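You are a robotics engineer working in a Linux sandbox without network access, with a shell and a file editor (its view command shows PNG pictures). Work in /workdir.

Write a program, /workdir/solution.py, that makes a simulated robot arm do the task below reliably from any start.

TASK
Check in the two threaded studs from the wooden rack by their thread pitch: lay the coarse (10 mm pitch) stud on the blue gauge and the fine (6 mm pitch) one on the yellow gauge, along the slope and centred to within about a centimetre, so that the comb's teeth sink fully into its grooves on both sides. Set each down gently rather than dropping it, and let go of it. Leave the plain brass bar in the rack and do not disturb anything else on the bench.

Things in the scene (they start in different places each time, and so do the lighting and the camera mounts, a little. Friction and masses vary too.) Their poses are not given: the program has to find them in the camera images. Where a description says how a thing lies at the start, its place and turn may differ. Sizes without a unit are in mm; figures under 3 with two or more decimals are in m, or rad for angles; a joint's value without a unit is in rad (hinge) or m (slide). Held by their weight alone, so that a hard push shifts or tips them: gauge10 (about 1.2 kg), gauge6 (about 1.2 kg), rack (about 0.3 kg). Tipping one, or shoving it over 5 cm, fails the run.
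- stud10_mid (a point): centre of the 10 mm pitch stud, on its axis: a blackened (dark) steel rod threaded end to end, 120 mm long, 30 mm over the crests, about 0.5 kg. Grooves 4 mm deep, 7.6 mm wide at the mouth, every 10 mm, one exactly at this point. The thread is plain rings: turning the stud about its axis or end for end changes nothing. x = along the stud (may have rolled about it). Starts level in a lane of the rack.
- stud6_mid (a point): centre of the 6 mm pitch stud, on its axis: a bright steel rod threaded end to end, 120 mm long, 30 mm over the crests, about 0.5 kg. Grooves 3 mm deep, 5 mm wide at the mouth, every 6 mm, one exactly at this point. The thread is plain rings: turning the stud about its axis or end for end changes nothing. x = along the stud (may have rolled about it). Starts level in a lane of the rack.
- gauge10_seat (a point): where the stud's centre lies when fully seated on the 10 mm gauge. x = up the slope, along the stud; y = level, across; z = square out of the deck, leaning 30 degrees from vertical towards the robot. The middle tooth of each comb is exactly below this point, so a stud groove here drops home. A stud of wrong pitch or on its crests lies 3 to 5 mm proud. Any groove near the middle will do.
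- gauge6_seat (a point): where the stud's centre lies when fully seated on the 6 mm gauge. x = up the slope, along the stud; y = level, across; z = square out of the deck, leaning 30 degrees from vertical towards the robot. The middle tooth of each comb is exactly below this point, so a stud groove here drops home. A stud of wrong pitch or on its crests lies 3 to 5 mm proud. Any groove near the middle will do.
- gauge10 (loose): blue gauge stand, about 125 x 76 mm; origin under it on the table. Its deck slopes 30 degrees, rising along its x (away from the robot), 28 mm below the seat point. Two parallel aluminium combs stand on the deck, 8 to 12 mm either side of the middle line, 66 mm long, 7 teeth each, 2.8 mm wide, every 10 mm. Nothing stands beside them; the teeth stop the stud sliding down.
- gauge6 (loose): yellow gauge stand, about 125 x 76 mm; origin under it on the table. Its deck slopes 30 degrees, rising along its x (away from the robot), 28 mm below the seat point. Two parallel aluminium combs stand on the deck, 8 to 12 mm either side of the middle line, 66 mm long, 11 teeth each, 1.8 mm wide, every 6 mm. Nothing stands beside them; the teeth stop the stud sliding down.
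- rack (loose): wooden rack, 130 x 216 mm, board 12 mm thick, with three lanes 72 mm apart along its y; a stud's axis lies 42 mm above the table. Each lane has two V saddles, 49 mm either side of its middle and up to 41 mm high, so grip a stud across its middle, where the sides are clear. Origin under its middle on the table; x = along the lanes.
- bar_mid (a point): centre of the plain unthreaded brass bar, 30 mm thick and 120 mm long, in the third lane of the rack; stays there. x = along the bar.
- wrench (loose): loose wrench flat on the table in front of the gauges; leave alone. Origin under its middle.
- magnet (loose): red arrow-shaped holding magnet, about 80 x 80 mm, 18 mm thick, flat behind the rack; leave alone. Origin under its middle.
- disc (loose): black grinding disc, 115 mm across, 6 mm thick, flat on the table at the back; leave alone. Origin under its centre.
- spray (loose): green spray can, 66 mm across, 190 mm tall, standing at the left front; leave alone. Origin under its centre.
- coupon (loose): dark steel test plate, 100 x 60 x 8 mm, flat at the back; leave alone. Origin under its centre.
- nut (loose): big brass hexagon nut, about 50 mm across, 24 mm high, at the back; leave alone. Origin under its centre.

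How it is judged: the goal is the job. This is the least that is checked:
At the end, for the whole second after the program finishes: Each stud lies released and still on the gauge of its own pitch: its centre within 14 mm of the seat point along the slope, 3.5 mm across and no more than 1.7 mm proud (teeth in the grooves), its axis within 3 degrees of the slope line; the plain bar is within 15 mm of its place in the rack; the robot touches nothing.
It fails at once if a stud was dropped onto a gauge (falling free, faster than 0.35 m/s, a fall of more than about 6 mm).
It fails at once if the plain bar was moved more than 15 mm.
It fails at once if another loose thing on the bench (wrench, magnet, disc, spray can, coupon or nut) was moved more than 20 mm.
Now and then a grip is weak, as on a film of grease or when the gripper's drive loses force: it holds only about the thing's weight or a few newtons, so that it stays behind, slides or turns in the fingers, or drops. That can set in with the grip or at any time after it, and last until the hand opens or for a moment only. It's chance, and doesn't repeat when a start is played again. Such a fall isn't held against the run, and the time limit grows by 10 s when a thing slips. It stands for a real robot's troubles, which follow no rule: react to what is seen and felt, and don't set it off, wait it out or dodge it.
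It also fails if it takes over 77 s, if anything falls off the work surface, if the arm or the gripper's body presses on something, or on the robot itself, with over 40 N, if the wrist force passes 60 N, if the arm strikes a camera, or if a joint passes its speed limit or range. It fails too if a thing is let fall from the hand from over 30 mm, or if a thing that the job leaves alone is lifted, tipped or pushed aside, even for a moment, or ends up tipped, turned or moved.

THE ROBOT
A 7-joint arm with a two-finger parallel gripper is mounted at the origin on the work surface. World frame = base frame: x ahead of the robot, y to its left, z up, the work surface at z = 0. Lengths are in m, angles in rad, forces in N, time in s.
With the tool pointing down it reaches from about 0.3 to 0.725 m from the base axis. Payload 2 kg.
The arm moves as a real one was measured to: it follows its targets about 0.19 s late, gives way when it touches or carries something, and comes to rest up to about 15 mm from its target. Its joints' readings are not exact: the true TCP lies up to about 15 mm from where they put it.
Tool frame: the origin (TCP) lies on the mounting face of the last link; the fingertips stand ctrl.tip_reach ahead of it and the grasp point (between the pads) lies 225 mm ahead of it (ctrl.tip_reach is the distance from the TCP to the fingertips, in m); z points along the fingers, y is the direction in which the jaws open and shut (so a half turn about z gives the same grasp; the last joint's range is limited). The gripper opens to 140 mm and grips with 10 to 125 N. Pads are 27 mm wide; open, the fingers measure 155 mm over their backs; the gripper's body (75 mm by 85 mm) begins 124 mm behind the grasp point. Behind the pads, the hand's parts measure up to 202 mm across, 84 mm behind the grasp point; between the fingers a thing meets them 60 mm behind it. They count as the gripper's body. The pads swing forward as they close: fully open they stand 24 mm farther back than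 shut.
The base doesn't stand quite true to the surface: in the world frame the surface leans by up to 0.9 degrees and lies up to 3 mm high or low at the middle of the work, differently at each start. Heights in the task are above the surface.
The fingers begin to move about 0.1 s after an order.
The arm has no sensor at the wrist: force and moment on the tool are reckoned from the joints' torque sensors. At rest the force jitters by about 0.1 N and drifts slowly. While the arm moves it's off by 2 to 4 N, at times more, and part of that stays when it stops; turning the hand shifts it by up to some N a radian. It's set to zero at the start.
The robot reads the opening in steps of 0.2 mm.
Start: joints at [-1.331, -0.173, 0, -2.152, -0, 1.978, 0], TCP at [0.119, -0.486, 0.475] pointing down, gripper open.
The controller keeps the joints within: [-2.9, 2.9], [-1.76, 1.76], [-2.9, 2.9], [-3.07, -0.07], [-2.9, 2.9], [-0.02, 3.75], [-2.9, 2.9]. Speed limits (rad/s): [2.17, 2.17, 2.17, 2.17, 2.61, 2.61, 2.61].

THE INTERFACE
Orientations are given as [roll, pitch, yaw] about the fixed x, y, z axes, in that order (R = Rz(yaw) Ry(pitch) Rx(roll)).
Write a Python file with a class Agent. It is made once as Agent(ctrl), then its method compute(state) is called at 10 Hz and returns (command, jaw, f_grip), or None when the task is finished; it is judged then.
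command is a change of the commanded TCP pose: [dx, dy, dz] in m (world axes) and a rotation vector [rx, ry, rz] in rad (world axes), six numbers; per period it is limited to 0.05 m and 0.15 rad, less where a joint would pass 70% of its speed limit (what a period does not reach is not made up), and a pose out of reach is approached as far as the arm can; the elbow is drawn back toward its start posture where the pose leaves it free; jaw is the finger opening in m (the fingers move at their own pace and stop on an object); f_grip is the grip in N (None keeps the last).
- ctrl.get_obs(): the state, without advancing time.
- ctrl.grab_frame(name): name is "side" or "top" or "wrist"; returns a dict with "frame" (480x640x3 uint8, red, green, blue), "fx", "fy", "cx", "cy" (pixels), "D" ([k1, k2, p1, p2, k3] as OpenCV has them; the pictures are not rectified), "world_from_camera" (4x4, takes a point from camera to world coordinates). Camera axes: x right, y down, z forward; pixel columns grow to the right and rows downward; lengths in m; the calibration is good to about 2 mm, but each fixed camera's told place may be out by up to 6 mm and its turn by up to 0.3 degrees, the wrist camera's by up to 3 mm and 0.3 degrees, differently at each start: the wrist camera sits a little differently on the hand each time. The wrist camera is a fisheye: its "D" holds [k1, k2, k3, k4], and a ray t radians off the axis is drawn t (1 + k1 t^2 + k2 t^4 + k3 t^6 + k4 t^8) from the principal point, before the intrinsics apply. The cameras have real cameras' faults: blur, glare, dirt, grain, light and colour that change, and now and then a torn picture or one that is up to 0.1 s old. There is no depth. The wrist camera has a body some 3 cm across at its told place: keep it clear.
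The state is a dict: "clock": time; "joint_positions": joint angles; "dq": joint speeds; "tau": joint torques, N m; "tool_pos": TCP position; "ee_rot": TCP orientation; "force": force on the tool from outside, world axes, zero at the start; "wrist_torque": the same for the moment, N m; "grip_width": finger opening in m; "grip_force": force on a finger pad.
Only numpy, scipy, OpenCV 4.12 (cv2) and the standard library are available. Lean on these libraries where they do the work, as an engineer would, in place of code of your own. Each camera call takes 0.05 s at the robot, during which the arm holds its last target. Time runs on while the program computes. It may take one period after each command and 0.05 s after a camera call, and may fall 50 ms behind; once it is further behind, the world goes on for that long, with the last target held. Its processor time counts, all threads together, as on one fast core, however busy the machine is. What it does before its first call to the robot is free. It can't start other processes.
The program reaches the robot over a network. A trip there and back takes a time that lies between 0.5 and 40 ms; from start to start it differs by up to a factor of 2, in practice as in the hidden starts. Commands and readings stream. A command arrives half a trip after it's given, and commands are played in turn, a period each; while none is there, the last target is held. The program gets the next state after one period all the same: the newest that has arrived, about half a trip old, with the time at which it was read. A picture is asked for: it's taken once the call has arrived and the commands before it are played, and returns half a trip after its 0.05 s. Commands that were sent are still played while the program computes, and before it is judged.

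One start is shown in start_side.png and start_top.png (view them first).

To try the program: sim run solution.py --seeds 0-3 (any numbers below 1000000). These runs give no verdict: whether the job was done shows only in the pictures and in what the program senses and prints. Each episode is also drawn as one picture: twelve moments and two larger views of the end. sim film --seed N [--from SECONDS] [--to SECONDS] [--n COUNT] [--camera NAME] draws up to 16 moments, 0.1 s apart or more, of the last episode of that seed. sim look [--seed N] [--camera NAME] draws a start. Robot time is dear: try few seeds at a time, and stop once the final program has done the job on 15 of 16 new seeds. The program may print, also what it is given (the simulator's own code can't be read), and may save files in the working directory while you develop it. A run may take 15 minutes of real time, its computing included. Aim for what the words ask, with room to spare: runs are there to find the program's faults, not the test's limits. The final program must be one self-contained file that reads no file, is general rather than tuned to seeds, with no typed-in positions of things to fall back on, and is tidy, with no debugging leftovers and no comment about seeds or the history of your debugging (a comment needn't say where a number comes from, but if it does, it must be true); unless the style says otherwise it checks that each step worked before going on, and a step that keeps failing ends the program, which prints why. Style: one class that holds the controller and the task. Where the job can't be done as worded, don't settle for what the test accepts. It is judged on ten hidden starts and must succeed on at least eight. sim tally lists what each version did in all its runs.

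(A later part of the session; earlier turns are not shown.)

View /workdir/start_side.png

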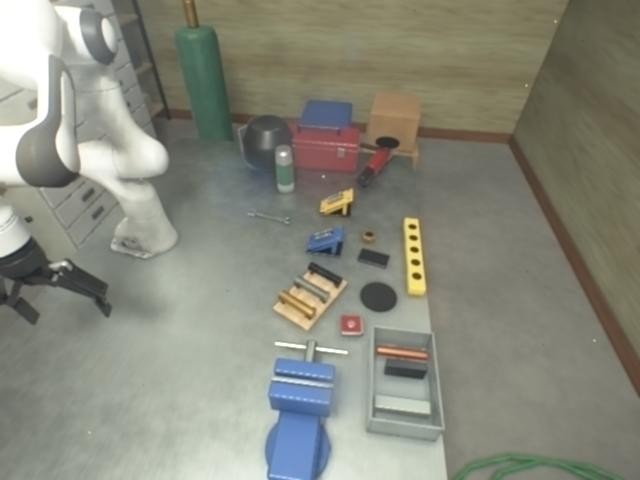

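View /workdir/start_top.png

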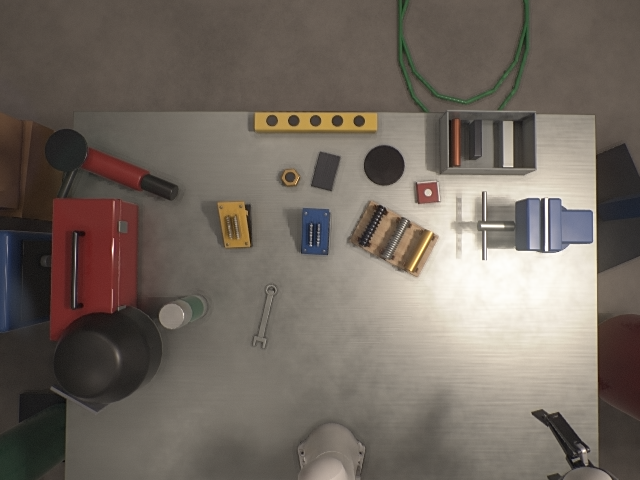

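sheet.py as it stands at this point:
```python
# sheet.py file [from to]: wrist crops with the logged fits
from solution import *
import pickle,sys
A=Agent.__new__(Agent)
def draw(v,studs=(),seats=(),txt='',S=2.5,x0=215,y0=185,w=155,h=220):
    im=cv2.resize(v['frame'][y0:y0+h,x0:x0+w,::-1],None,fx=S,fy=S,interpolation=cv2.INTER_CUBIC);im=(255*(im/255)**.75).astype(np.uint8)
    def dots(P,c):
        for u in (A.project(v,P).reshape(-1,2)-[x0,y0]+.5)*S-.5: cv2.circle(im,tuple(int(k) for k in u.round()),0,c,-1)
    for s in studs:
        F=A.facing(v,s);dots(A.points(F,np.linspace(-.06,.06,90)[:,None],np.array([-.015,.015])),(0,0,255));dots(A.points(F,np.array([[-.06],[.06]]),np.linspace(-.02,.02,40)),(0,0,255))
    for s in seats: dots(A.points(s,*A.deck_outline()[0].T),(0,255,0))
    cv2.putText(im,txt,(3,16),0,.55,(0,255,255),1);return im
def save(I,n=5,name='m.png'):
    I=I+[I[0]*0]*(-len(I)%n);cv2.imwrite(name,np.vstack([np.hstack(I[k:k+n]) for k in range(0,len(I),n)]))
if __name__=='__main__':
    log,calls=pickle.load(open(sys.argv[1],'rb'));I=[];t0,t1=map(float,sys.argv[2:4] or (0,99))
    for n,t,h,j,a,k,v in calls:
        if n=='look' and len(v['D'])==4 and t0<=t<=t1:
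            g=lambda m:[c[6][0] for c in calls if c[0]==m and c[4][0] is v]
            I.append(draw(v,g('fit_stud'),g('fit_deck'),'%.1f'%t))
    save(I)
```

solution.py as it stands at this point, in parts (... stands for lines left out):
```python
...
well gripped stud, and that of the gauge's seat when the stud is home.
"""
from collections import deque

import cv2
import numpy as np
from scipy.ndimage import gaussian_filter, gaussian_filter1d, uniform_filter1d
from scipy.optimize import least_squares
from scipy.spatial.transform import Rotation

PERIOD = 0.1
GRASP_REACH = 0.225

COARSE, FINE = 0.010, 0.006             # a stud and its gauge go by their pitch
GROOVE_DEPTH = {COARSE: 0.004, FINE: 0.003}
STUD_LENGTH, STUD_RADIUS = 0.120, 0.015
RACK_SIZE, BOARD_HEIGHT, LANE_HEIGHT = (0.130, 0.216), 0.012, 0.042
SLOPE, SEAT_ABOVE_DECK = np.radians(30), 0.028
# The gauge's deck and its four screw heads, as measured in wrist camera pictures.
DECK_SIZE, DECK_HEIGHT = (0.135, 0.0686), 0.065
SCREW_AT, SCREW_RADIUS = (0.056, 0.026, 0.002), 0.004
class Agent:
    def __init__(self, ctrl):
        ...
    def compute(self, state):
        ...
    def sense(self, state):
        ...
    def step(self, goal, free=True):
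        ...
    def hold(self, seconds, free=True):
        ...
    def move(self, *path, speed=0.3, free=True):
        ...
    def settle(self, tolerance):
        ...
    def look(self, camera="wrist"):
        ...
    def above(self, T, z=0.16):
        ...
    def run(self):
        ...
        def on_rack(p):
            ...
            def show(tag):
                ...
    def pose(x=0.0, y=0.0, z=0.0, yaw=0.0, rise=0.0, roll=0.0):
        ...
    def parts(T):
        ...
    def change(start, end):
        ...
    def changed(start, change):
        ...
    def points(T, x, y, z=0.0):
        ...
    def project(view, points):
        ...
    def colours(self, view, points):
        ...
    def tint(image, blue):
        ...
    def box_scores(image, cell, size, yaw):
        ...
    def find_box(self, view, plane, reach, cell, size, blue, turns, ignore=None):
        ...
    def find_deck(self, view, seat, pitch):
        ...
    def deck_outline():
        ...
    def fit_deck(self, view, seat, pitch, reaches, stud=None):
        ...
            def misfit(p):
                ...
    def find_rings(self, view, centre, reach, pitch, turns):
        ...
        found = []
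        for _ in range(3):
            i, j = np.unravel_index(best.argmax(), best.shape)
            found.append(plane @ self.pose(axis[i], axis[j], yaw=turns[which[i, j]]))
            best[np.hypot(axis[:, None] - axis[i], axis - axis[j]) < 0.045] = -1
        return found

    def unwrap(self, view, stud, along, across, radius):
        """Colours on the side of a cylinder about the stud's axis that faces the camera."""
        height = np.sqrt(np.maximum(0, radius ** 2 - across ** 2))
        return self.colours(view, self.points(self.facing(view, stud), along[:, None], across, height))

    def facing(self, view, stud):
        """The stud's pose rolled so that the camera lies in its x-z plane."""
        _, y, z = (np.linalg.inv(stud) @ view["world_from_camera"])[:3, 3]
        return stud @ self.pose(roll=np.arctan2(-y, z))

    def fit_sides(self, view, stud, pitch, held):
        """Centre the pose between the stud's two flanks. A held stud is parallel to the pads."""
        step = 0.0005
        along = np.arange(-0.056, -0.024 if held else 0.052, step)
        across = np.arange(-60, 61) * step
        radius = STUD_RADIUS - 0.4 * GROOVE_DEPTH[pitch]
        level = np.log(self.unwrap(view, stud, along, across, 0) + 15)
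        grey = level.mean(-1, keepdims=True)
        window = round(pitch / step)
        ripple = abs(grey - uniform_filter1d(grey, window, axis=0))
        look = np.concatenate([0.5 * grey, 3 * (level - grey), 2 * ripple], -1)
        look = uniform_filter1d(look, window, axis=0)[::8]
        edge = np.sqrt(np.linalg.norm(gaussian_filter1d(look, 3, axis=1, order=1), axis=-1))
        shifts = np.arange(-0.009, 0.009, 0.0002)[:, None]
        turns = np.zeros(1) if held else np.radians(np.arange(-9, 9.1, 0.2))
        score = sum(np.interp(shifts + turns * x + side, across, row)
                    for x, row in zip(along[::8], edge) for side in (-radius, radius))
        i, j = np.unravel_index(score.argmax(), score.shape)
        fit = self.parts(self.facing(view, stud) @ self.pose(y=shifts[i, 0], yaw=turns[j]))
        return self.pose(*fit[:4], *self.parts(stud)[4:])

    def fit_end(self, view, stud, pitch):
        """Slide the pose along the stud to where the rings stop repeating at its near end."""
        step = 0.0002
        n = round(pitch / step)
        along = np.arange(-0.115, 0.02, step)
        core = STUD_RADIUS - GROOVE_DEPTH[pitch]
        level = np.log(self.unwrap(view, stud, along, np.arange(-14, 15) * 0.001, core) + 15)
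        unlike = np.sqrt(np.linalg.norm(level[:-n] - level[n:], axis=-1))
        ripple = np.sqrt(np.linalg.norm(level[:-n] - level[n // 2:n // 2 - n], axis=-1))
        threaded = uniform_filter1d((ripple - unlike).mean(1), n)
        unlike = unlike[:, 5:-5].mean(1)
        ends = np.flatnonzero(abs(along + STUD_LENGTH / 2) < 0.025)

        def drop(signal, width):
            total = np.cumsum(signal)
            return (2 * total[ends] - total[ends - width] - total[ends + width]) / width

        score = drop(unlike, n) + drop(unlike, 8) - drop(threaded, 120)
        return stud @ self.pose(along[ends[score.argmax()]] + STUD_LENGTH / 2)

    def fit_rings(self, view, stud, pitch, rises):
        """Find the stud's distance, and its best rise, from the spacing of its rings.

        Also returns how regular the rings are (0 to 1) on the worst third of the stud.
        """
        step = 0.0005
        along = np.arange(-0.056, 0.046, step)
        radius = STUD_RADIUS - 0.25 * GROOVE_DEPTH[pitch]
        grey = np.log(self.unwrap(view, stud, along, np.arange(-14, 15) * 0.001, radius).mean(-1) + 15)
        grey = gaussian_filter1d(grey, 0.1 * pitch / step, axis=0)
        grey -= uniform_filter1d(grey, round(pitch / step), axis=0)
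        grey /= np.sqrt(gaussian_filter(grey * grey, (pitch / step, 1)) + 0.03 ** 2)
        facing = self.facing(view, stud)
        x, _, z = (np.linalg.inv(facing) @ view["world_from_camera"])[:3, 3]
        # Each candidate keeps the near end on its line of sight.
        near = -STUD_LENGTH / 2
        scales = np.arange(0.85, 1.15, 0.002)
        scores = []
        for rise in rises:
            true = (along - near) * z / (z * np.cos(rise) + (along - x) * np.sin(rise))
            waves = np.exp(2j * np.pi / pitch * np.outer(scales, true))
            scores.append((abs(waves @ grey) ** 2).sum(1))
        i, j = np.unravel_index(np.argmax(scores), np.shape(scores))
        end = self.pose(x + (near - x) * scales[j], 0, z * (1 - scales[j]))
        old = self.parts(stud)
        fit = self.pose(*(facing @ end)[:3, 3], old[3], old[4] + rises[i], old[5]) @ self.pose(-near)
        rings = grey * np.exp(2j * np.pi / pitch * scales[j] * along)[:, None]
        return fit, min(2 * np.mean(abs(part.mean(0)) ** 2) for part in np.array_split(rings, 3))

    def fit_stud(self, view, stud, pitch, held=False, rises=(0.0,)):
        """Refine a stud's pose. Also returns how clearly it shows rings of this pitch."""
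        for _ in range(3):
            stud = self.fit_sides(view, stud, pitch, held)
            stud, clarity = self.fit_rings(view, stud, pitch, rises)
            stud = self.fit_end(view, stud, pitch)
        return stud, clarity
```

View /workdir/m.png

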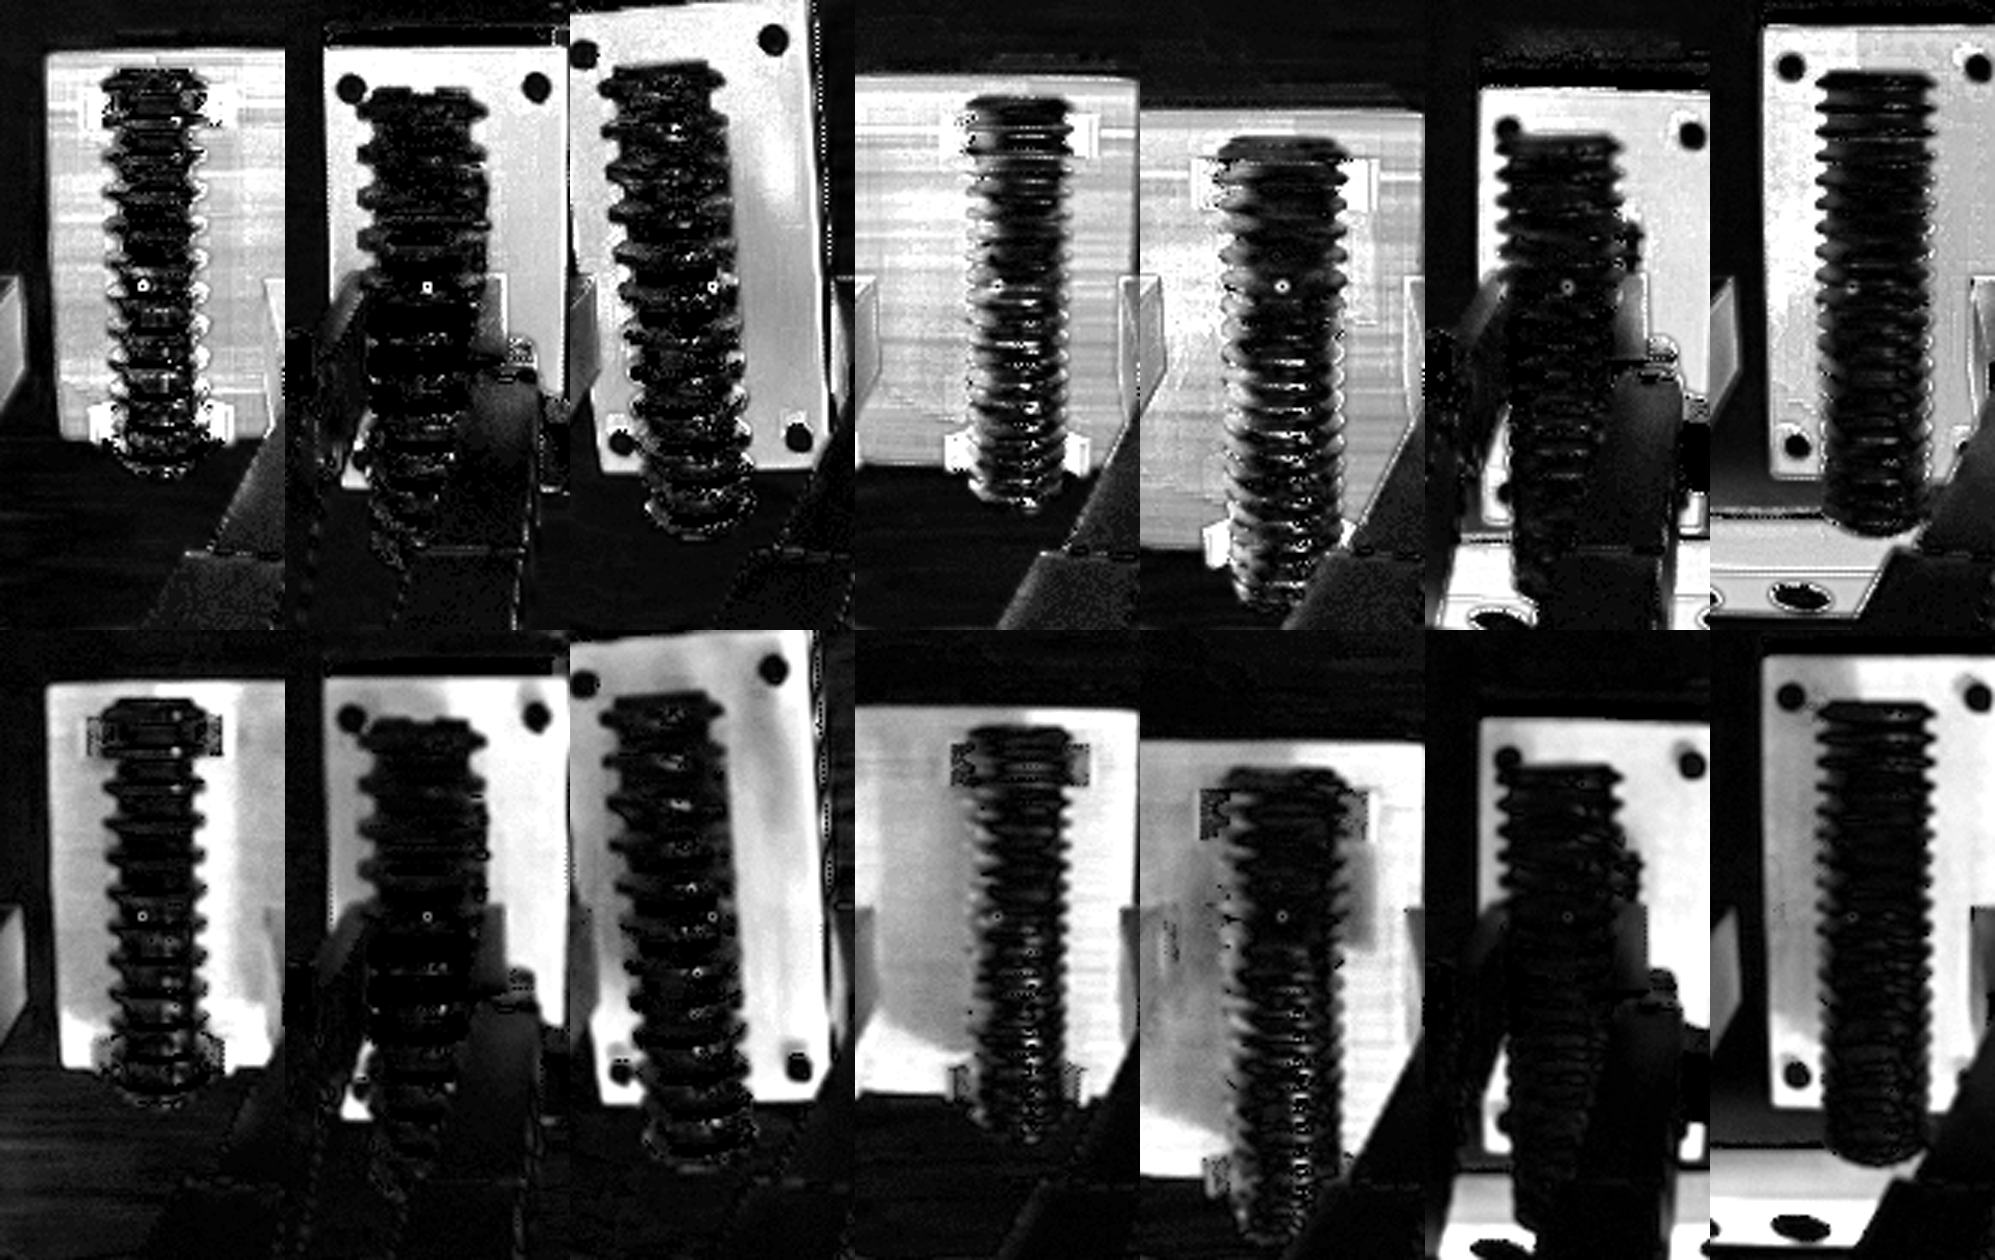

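```bash
cd /workdir; python3 - <<'E'
s=open('solution.py').read()
a=s.index('    def unwrap(');
s=s[:a]+'''    def facing(self, view, stud):
        """The stud's pose rolled to face the camera, and the camera's place in that frame."""
        x, y, z = (np.linalg.inv(stud) @ view["world_from_camera"])[:3, 3]
        return stud @ self.pose(roll=np.arctan2(-y, z)), np.array([x, 0, np.hypot(y, z)])

    @staticmethod
    def silhouette(eye, along, across, pitch):
        """How much of each cell of the plane through its axis a stud covers, seen from `eye`."""
        half_chord = np.sqrt(np.maximum(0, STUD_RADIUS ** 2 - across ** 2))
        z = np.linspace(-1, 1, 21)[:, None, None] * half_chord
        x = along[:, None] + (eye[0] - along[:, None]) * z / eye[2]
        off_groove = abs((x + pitch / 2) % pitch - pitch / 2)
        depth, floor, mouth = GROOVE[pitch]
        radius = np.interp(off_groove, [floor / 2, mouth / 2], [STUD_RADIUS - depth, STUD_RADIUS])
        inside = np.minimum(radius - np.hypot(across, z), STUD_LENGTH / 2 - abs(x)).max(0)
        return np.clip(0.5 + inside / (across[1] - across[0]), 0, 1).astype(np.float32)

    def fit_silhouette(self, view, stud, pitch, held, reach):
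        """Shift and turn the stud's pose until its serrated outline fits the picture.

        Of a held stud, which cannot turn, only the part before the fingers is used.
        Also returns the correlation between outline and picture.
        """
        cell = 0.0005
        facing, eye = self.facing(view, stud)
        margin = np.array([round(reach / cell), 8 if held else 20])
        along = np.arange(-136 - margin[0], (-40 if held else 144) + margin[0]) * cell
        across = np.arange(-44 - margin[1], 45 + margin[1]) * cell
        level = np.log(self.colours(view, self.points(facing, along[:, None], across)) + 20)
        grey = level.mean(-1)
        hue = level - grey[..., None]
        body = hue[abs(along) < 0.05]
        unlike_ground = (np.median(body[:, abs(across) < 0.008], (0, 1))
                         - np.median(body[:, abs(across) > 0.018], (0, 1)))
        # Colour tells steel from wood and paint; on the bare bench darkness or ripple takes over.
        ripple = abs(grey - uniform_filter1d(grey, round(pitch / cell), axis=0))
        ripple = uniform_filter1d(np.minimum(ripple, 0.3), round(pitch / cell), axis=0)
        steel = hue @ unlike_ground + (-0.02 * grey if pitch == COARSE else 0.08 * ripple)
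        steel -= cv2.GaussianBlur(steel, (0, 0), 5)

        rows, columns = along[margin[0]:-margin[0]], across[margin[1]:-margin[1]]
        model = self.silhouette(eye, rows, columns, pitch)
        model = cv2.GaussianBlur(model, (0, 0), 1) - cv2.GaussianBlur(model, (0, 0), 5)
        centre = (-across[0] / cell, -along[0] / cell)

        def turned(degrees, corner, shape):
            warp = cv2.getRotationMatrix2D(centre, -degrees, 1)
            warp[:, 2] -= corner[::-1]
            return cv2.warpAffine(steel, warp, shape[::-1], flags=cv2.INTER_CUBIC)

        def mismatch(p):
            patch = turned(0 if held else p[2], p[:2], model.shape)
            return -np.vdot(patch, model) / (np.linalg.norm(model) * np.linalg.norm(steel) + 1e-9)

        turns = [0] if held else np.arange(-7.5, 7.6, 1.5)
        scores = [cv2.matchTemplate(turned(t, (0, 0), steel.shape), model, cv2.TM_CCORR) for t in turns]
        k, i, j = np.unravel_index(np.argmax(scores), np.shape(scores))
        start = np.array([i, j, turns[k]], float)
        best = minimize(mismatch, start, method="Nelder-Mead",
                        options={"initial_simplex": start + 0.7 * np.eye(4, 3), "xatol": 0.1, "fatol": 1})
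        shift = (best.x[:2] - margin) * cell
        fit = facing @ self.pose(yaw=0 if held else np.radians(best.x[2])) @ self.pose(*shift)
        return self.pose(*self.parts(fit)[:4], *self.parts(stud)[4:]), -best.fun

    def fit_rings(self, view, stud, pitch, rises=(0.0,)):
        """Find the stud's distance, and the best of some added rises, from its rings' spacing.

        Also returns how clearly (0 to 1) the worst third of it shows rings of this pitch.
        """
        step = 0.0005
        along, across = np.arange(-0.056, 0.046, step), np.arange(-0.014, 0.0145, 0.001)
        facing, (x, _, z) = self.facing(view, stud)
        height = np.sqrt(np.maximum(0, (STUD_RADIUS - GROOVE[pitch][0] / 4) ** 2 - across ** 2))
        grey = self.colours(view, self.points(facing, along[:, None], across, height)).mean(-1)
        grey = gaussian_filter1d(np.log(grey + 15), 0.1 * pitch / step, axis=0)
        grey -= uniform_filter1d(grey, round(2 * pitch / step), axis=0)
        grey /= np.sqrt(gaussian_filter(grey * grey, (pitch / step, 1)) + 0.03 ** 2)
        # Each candidate keeps the near end on its line of sight.
        near = -STUD_LENGTH / 2
        scales = np.arange(0.88, 1.12, 0.002)
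        phases = [2j * np.pi / pitch * (along - near) * z / (z * np.cos(r) + (along - x) * np.sin(r))
                  for r in rises]
        scores = [(abs(np.exp(np.outer(scales, phase)) @ grey) ** 2).sum(1) for phase in phases]
        i, j = np.unravel_index(np.argmax(scores), np.shape(scores))
        end = self.points(facing, x + (near - x) * scales[j], 0, z * (1 - scales[j]))
        fit = self.pose(*end, *self.parts(stud)[3:] + [0, rises[i], 0]) @ self.pose(-near)
        thirds = np.array_split(grey * np.exp(scales[j] * phases[i])[:, None], 3)
        return fit, min(2 * np.mean(abs(third.mean(0)) ** 2) for third in thirds)
'''
s=s.replace("GROOVE_DEPTH = {COARSE: 0.004, FINE: 0.003}","GROOVE = {COARSE: (0.004, 0.004, 0.0076), FINE: (0.003, 0.0024, 0.005)}     # depth, floor, mouth").replace("import least_squares","import least_squares, minimize")
open('solution.py','w').write(s)
E
cat > t6.py <<'E'
from sheet import *
import glob,time
np.set_printoptions(precision=1,suppress=True,linewidth=170,floatmode='fixed');U=np.array([1e3]*3+[57.3]*3)
rel=lambda a,b:A.parts(np.linalg.inv(a)@b)*U
log,calls=pickle.load(open(glob.glob('d/r_a_*')[0],'rb'))
V=[c for c in calls if c[0]=='look'][1:];I=[]
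S={COARSE:A.pose(.5269,.3519,.0878,.047,SLOPE),FINE:A.pose(.6593,.0693,.0897,-.063,SLOPE)}
K={COARSE:A.pose(.421,-.391,.044,0),FINE:A.pose(.425,-.248,.042,0)}
for k,(n,t,h,j,a,kw,v) in enumerate(V):
    p=COARSE if k<9 else FINE;m=k%9
    if m==0: continue
    held=m in(4,5,6);s=h if held else K[p] if m<4 else S[p]
    t0=time.process_time();s,c=A.fit_silhouette(v,s,p,held,.02);s,q=A.fit_rings(v,s,p);s,c=A.fit_silhouette(v,s,p,held,.012);dt=time.process_time()-t0
    s2,q2=A.fit_rings(v,s,p,np.radians(np.arange(-10,10.1,1)));D=[]
    print('%.1f'%t,'held' if held else '    ',rel(h,s) if held else A.parts(s)*U,'%.2f %.2f %.2f'%(c,q,dt),rel(s,s2)[[2,4]],end=' ')
    if m>=5:
        d,e=A.fit_deck(v,S[p],p,(.005,.003,.0015),s if m<8 else None);D=[d];print(A.parts(d)[:4]*U[:4],'%.2f'%e,rel(d,s)[:4],end='')
    print();I.append(draw(v,[s],D))
save(I,6)
E
OMP_NUM_THREADS=1 python3 t6.py
```

View /workdir/m.png

```text
8.4      [ 421.9 -393.0   48.0   -2.4   -0.0    0.0] 0.36 0.43 0.17 [ 2.0 -2.0] 
Traceback (most recent call last):
  File "/workdir/t6.py", line 18, in <module>
    print();I.append(draw(v,[s],D))
                     ~~~~^^^^^^^^^
  File "/workdir/sheet.py", line 10, in draw
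    F=A.facing(v,s);dots(A.points(F,np.linspace(-.06,.06,90)[:,None],np.array([-.015,.015])),(0,0,255));dots(A.points(F,np.array([[-.06],[.06]]),np.linspace(-.02,.02,40)),(0,0,255))
                         ~~~~~~~~^^^^^^^^^^^^^^^^^^^^^^^^^^^^^^^^^^^^^^^^^^^^^^^^^^^^^^^^^^^
  File "/workdir/solution.py", line 206, in points
    return np.stack(np.broadcast_arrays(x, y, z), -1) @ T[:3, :3].T + T[:3, 3]
                                                        ~^^^^^^^^
TypeError: tuple indices must be integers or slices, not tuple
```

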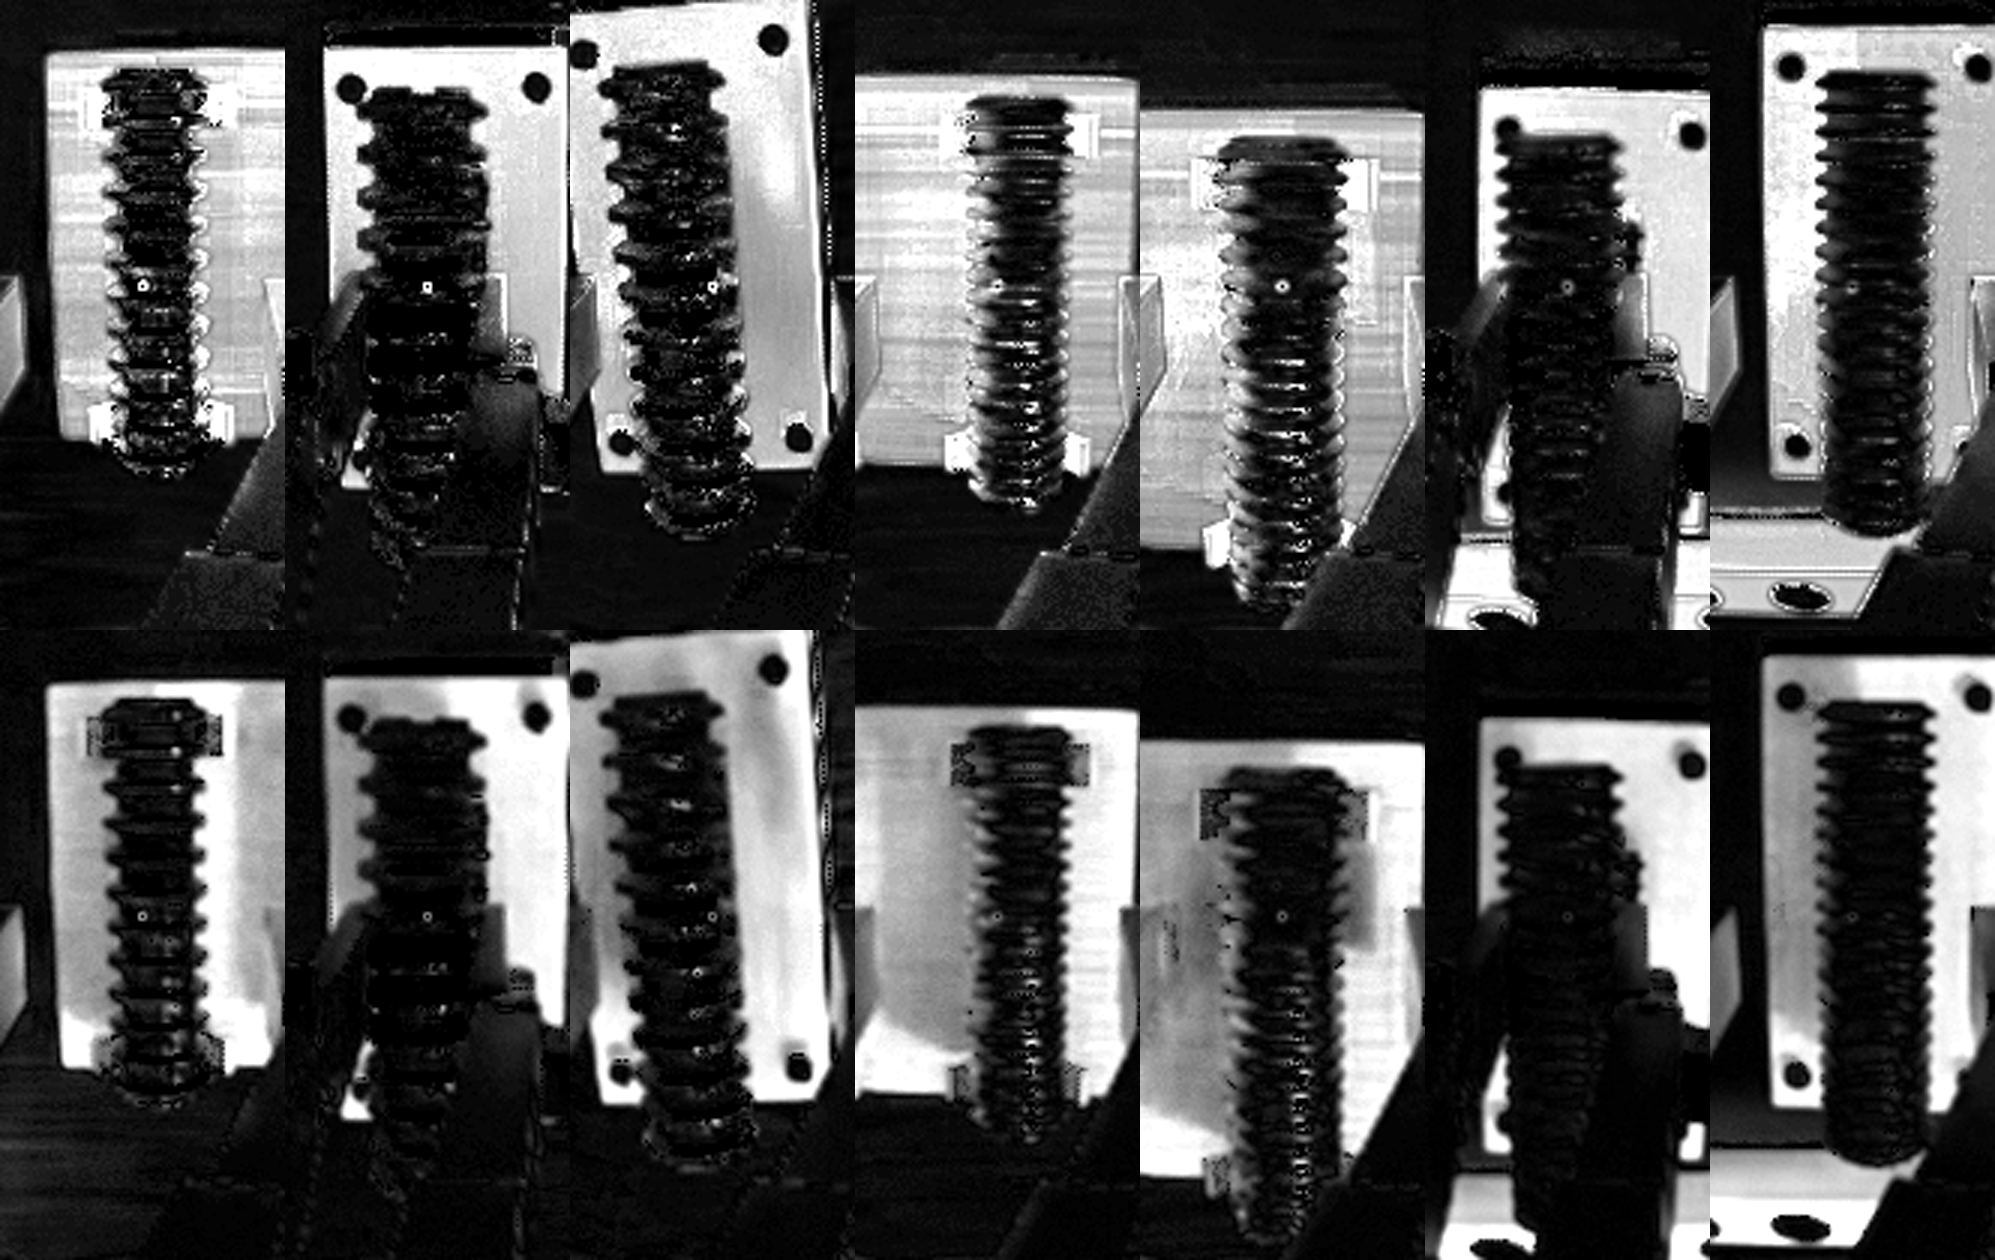

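```bash
cd /workdir; sed -i 's/F=A.facing(v,s);/F=A.facing(v,s)[0];/; s/S=2.5,/S=2,/' sheet.py; OMP_NUM_THREADS=1 python3 t6.py
```

View /workdir/m.png

```text
8.4      [ 421.9 -393.0   48.0   -2.4   -0.0    0.0] 0.36 0.43 0.22 [ 2.0 -2.0] 
11.0      [ 420.5 -392.9   47.2   -2.4   -0.0    0.0] 0.26 0.34 0.20 [-1.0 -1.0] 
13.0      [ 420.3 -390.4   46.4   -0.7   -0.0    0.0] 0.25 0.17 0.20 [ 1.8 -1.0] 
13.8 held [-0.2  0.4  1.6  0.0 -0.0  0.0] 0.37 0.30 0.05 [ 0.0 -0.0] 
18.9 held [-0.8  1.5  4.8 -0.0 -0.0 -0.0] 0.40 0.46 0.05 [-4.8  5.0] [525.6 353.4  85.7   2.9] 0.88 [ 2.0 -2.2 21.5 -0.1]
24.9 held [-0.9  0.9  4.9 -0.0 -0.0  0.0] 0.38 0.47 0.05 [-3.4  4.0] [529.0 353.7  79.4   6.4] 0.61 [27.1  8.7 13.4 -2.5]
25.6      [546.3 355.6  92.5   7.1  30.0  -0.0] 0.33 0.59 0.20 [-2.2  3.0] [530.9 354.0  80.6   7.0] 0.60 [19.3 -0.3  2.6  0.1]
27.2      [547.0 355.0  94.1   7.2  30.0  -0.0] 0.33 0.67 0.17 [-1.0  1.0] [526.2 353.6  83.6   6.7] 0.62 [23.3 -1.1 -1.3  0.4]
33.2      [ 427.3 -250.8   41.0   -3.7   -0.0    0.0] 0.22 0.31 0.16 [-2.2  3.0] 
35.1      [ 428.4 -246.9   43.4   -2.1   -0.0    0.0] 0.24 0.38 0.16 [-2.3  2.0] 
37.2      [ 427.9 -245.3   45.4   -2.6   -0.0    0.0] 0.25 0.18 0.16 [16.8 -7.0] 
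38.0 held [ 8.6  1.5 16.0 -0.0 -0.0 -0.0] 0.29 0.25 0.04 [ 11.1 -10.0] 
42.5 held [ 8.4  1.7 11.0  0.0 -0.0  0.0] 0.37 0.21 0.04 [13.9 -9.0] [645.6  74.9 111.9  -6.0] 0.62 [ 0.6 -2.5 -0.5  1.7]
49.2 held [ 8.7  2.2 11.4  0.0 -0.0 -0.0] 0.33 0.26 0.04 [13.4 -9.0] [658.7  76.1  94.7  -6.0] 0.85 [ 7.1 -6.3 14.6  0.3]
49.9      [655.5  77.3  95.1  -6.6  30.0   0.0] 0.27 0.26 0.18 [15.6 -9.0] [665.9  64.0  80.4  -5.3] 0.57 [-2.7 12.3 18.5 -1.1]
51.5      [666.2  74.0  95.5  -7.6  30.0  -0.0] 0.37 0.36 0.19 [-1.8  2.0] [664.2  75.2  91.4  -6.5] 0.97 [ 3.9 -0.9  2.4 -0.9]
```

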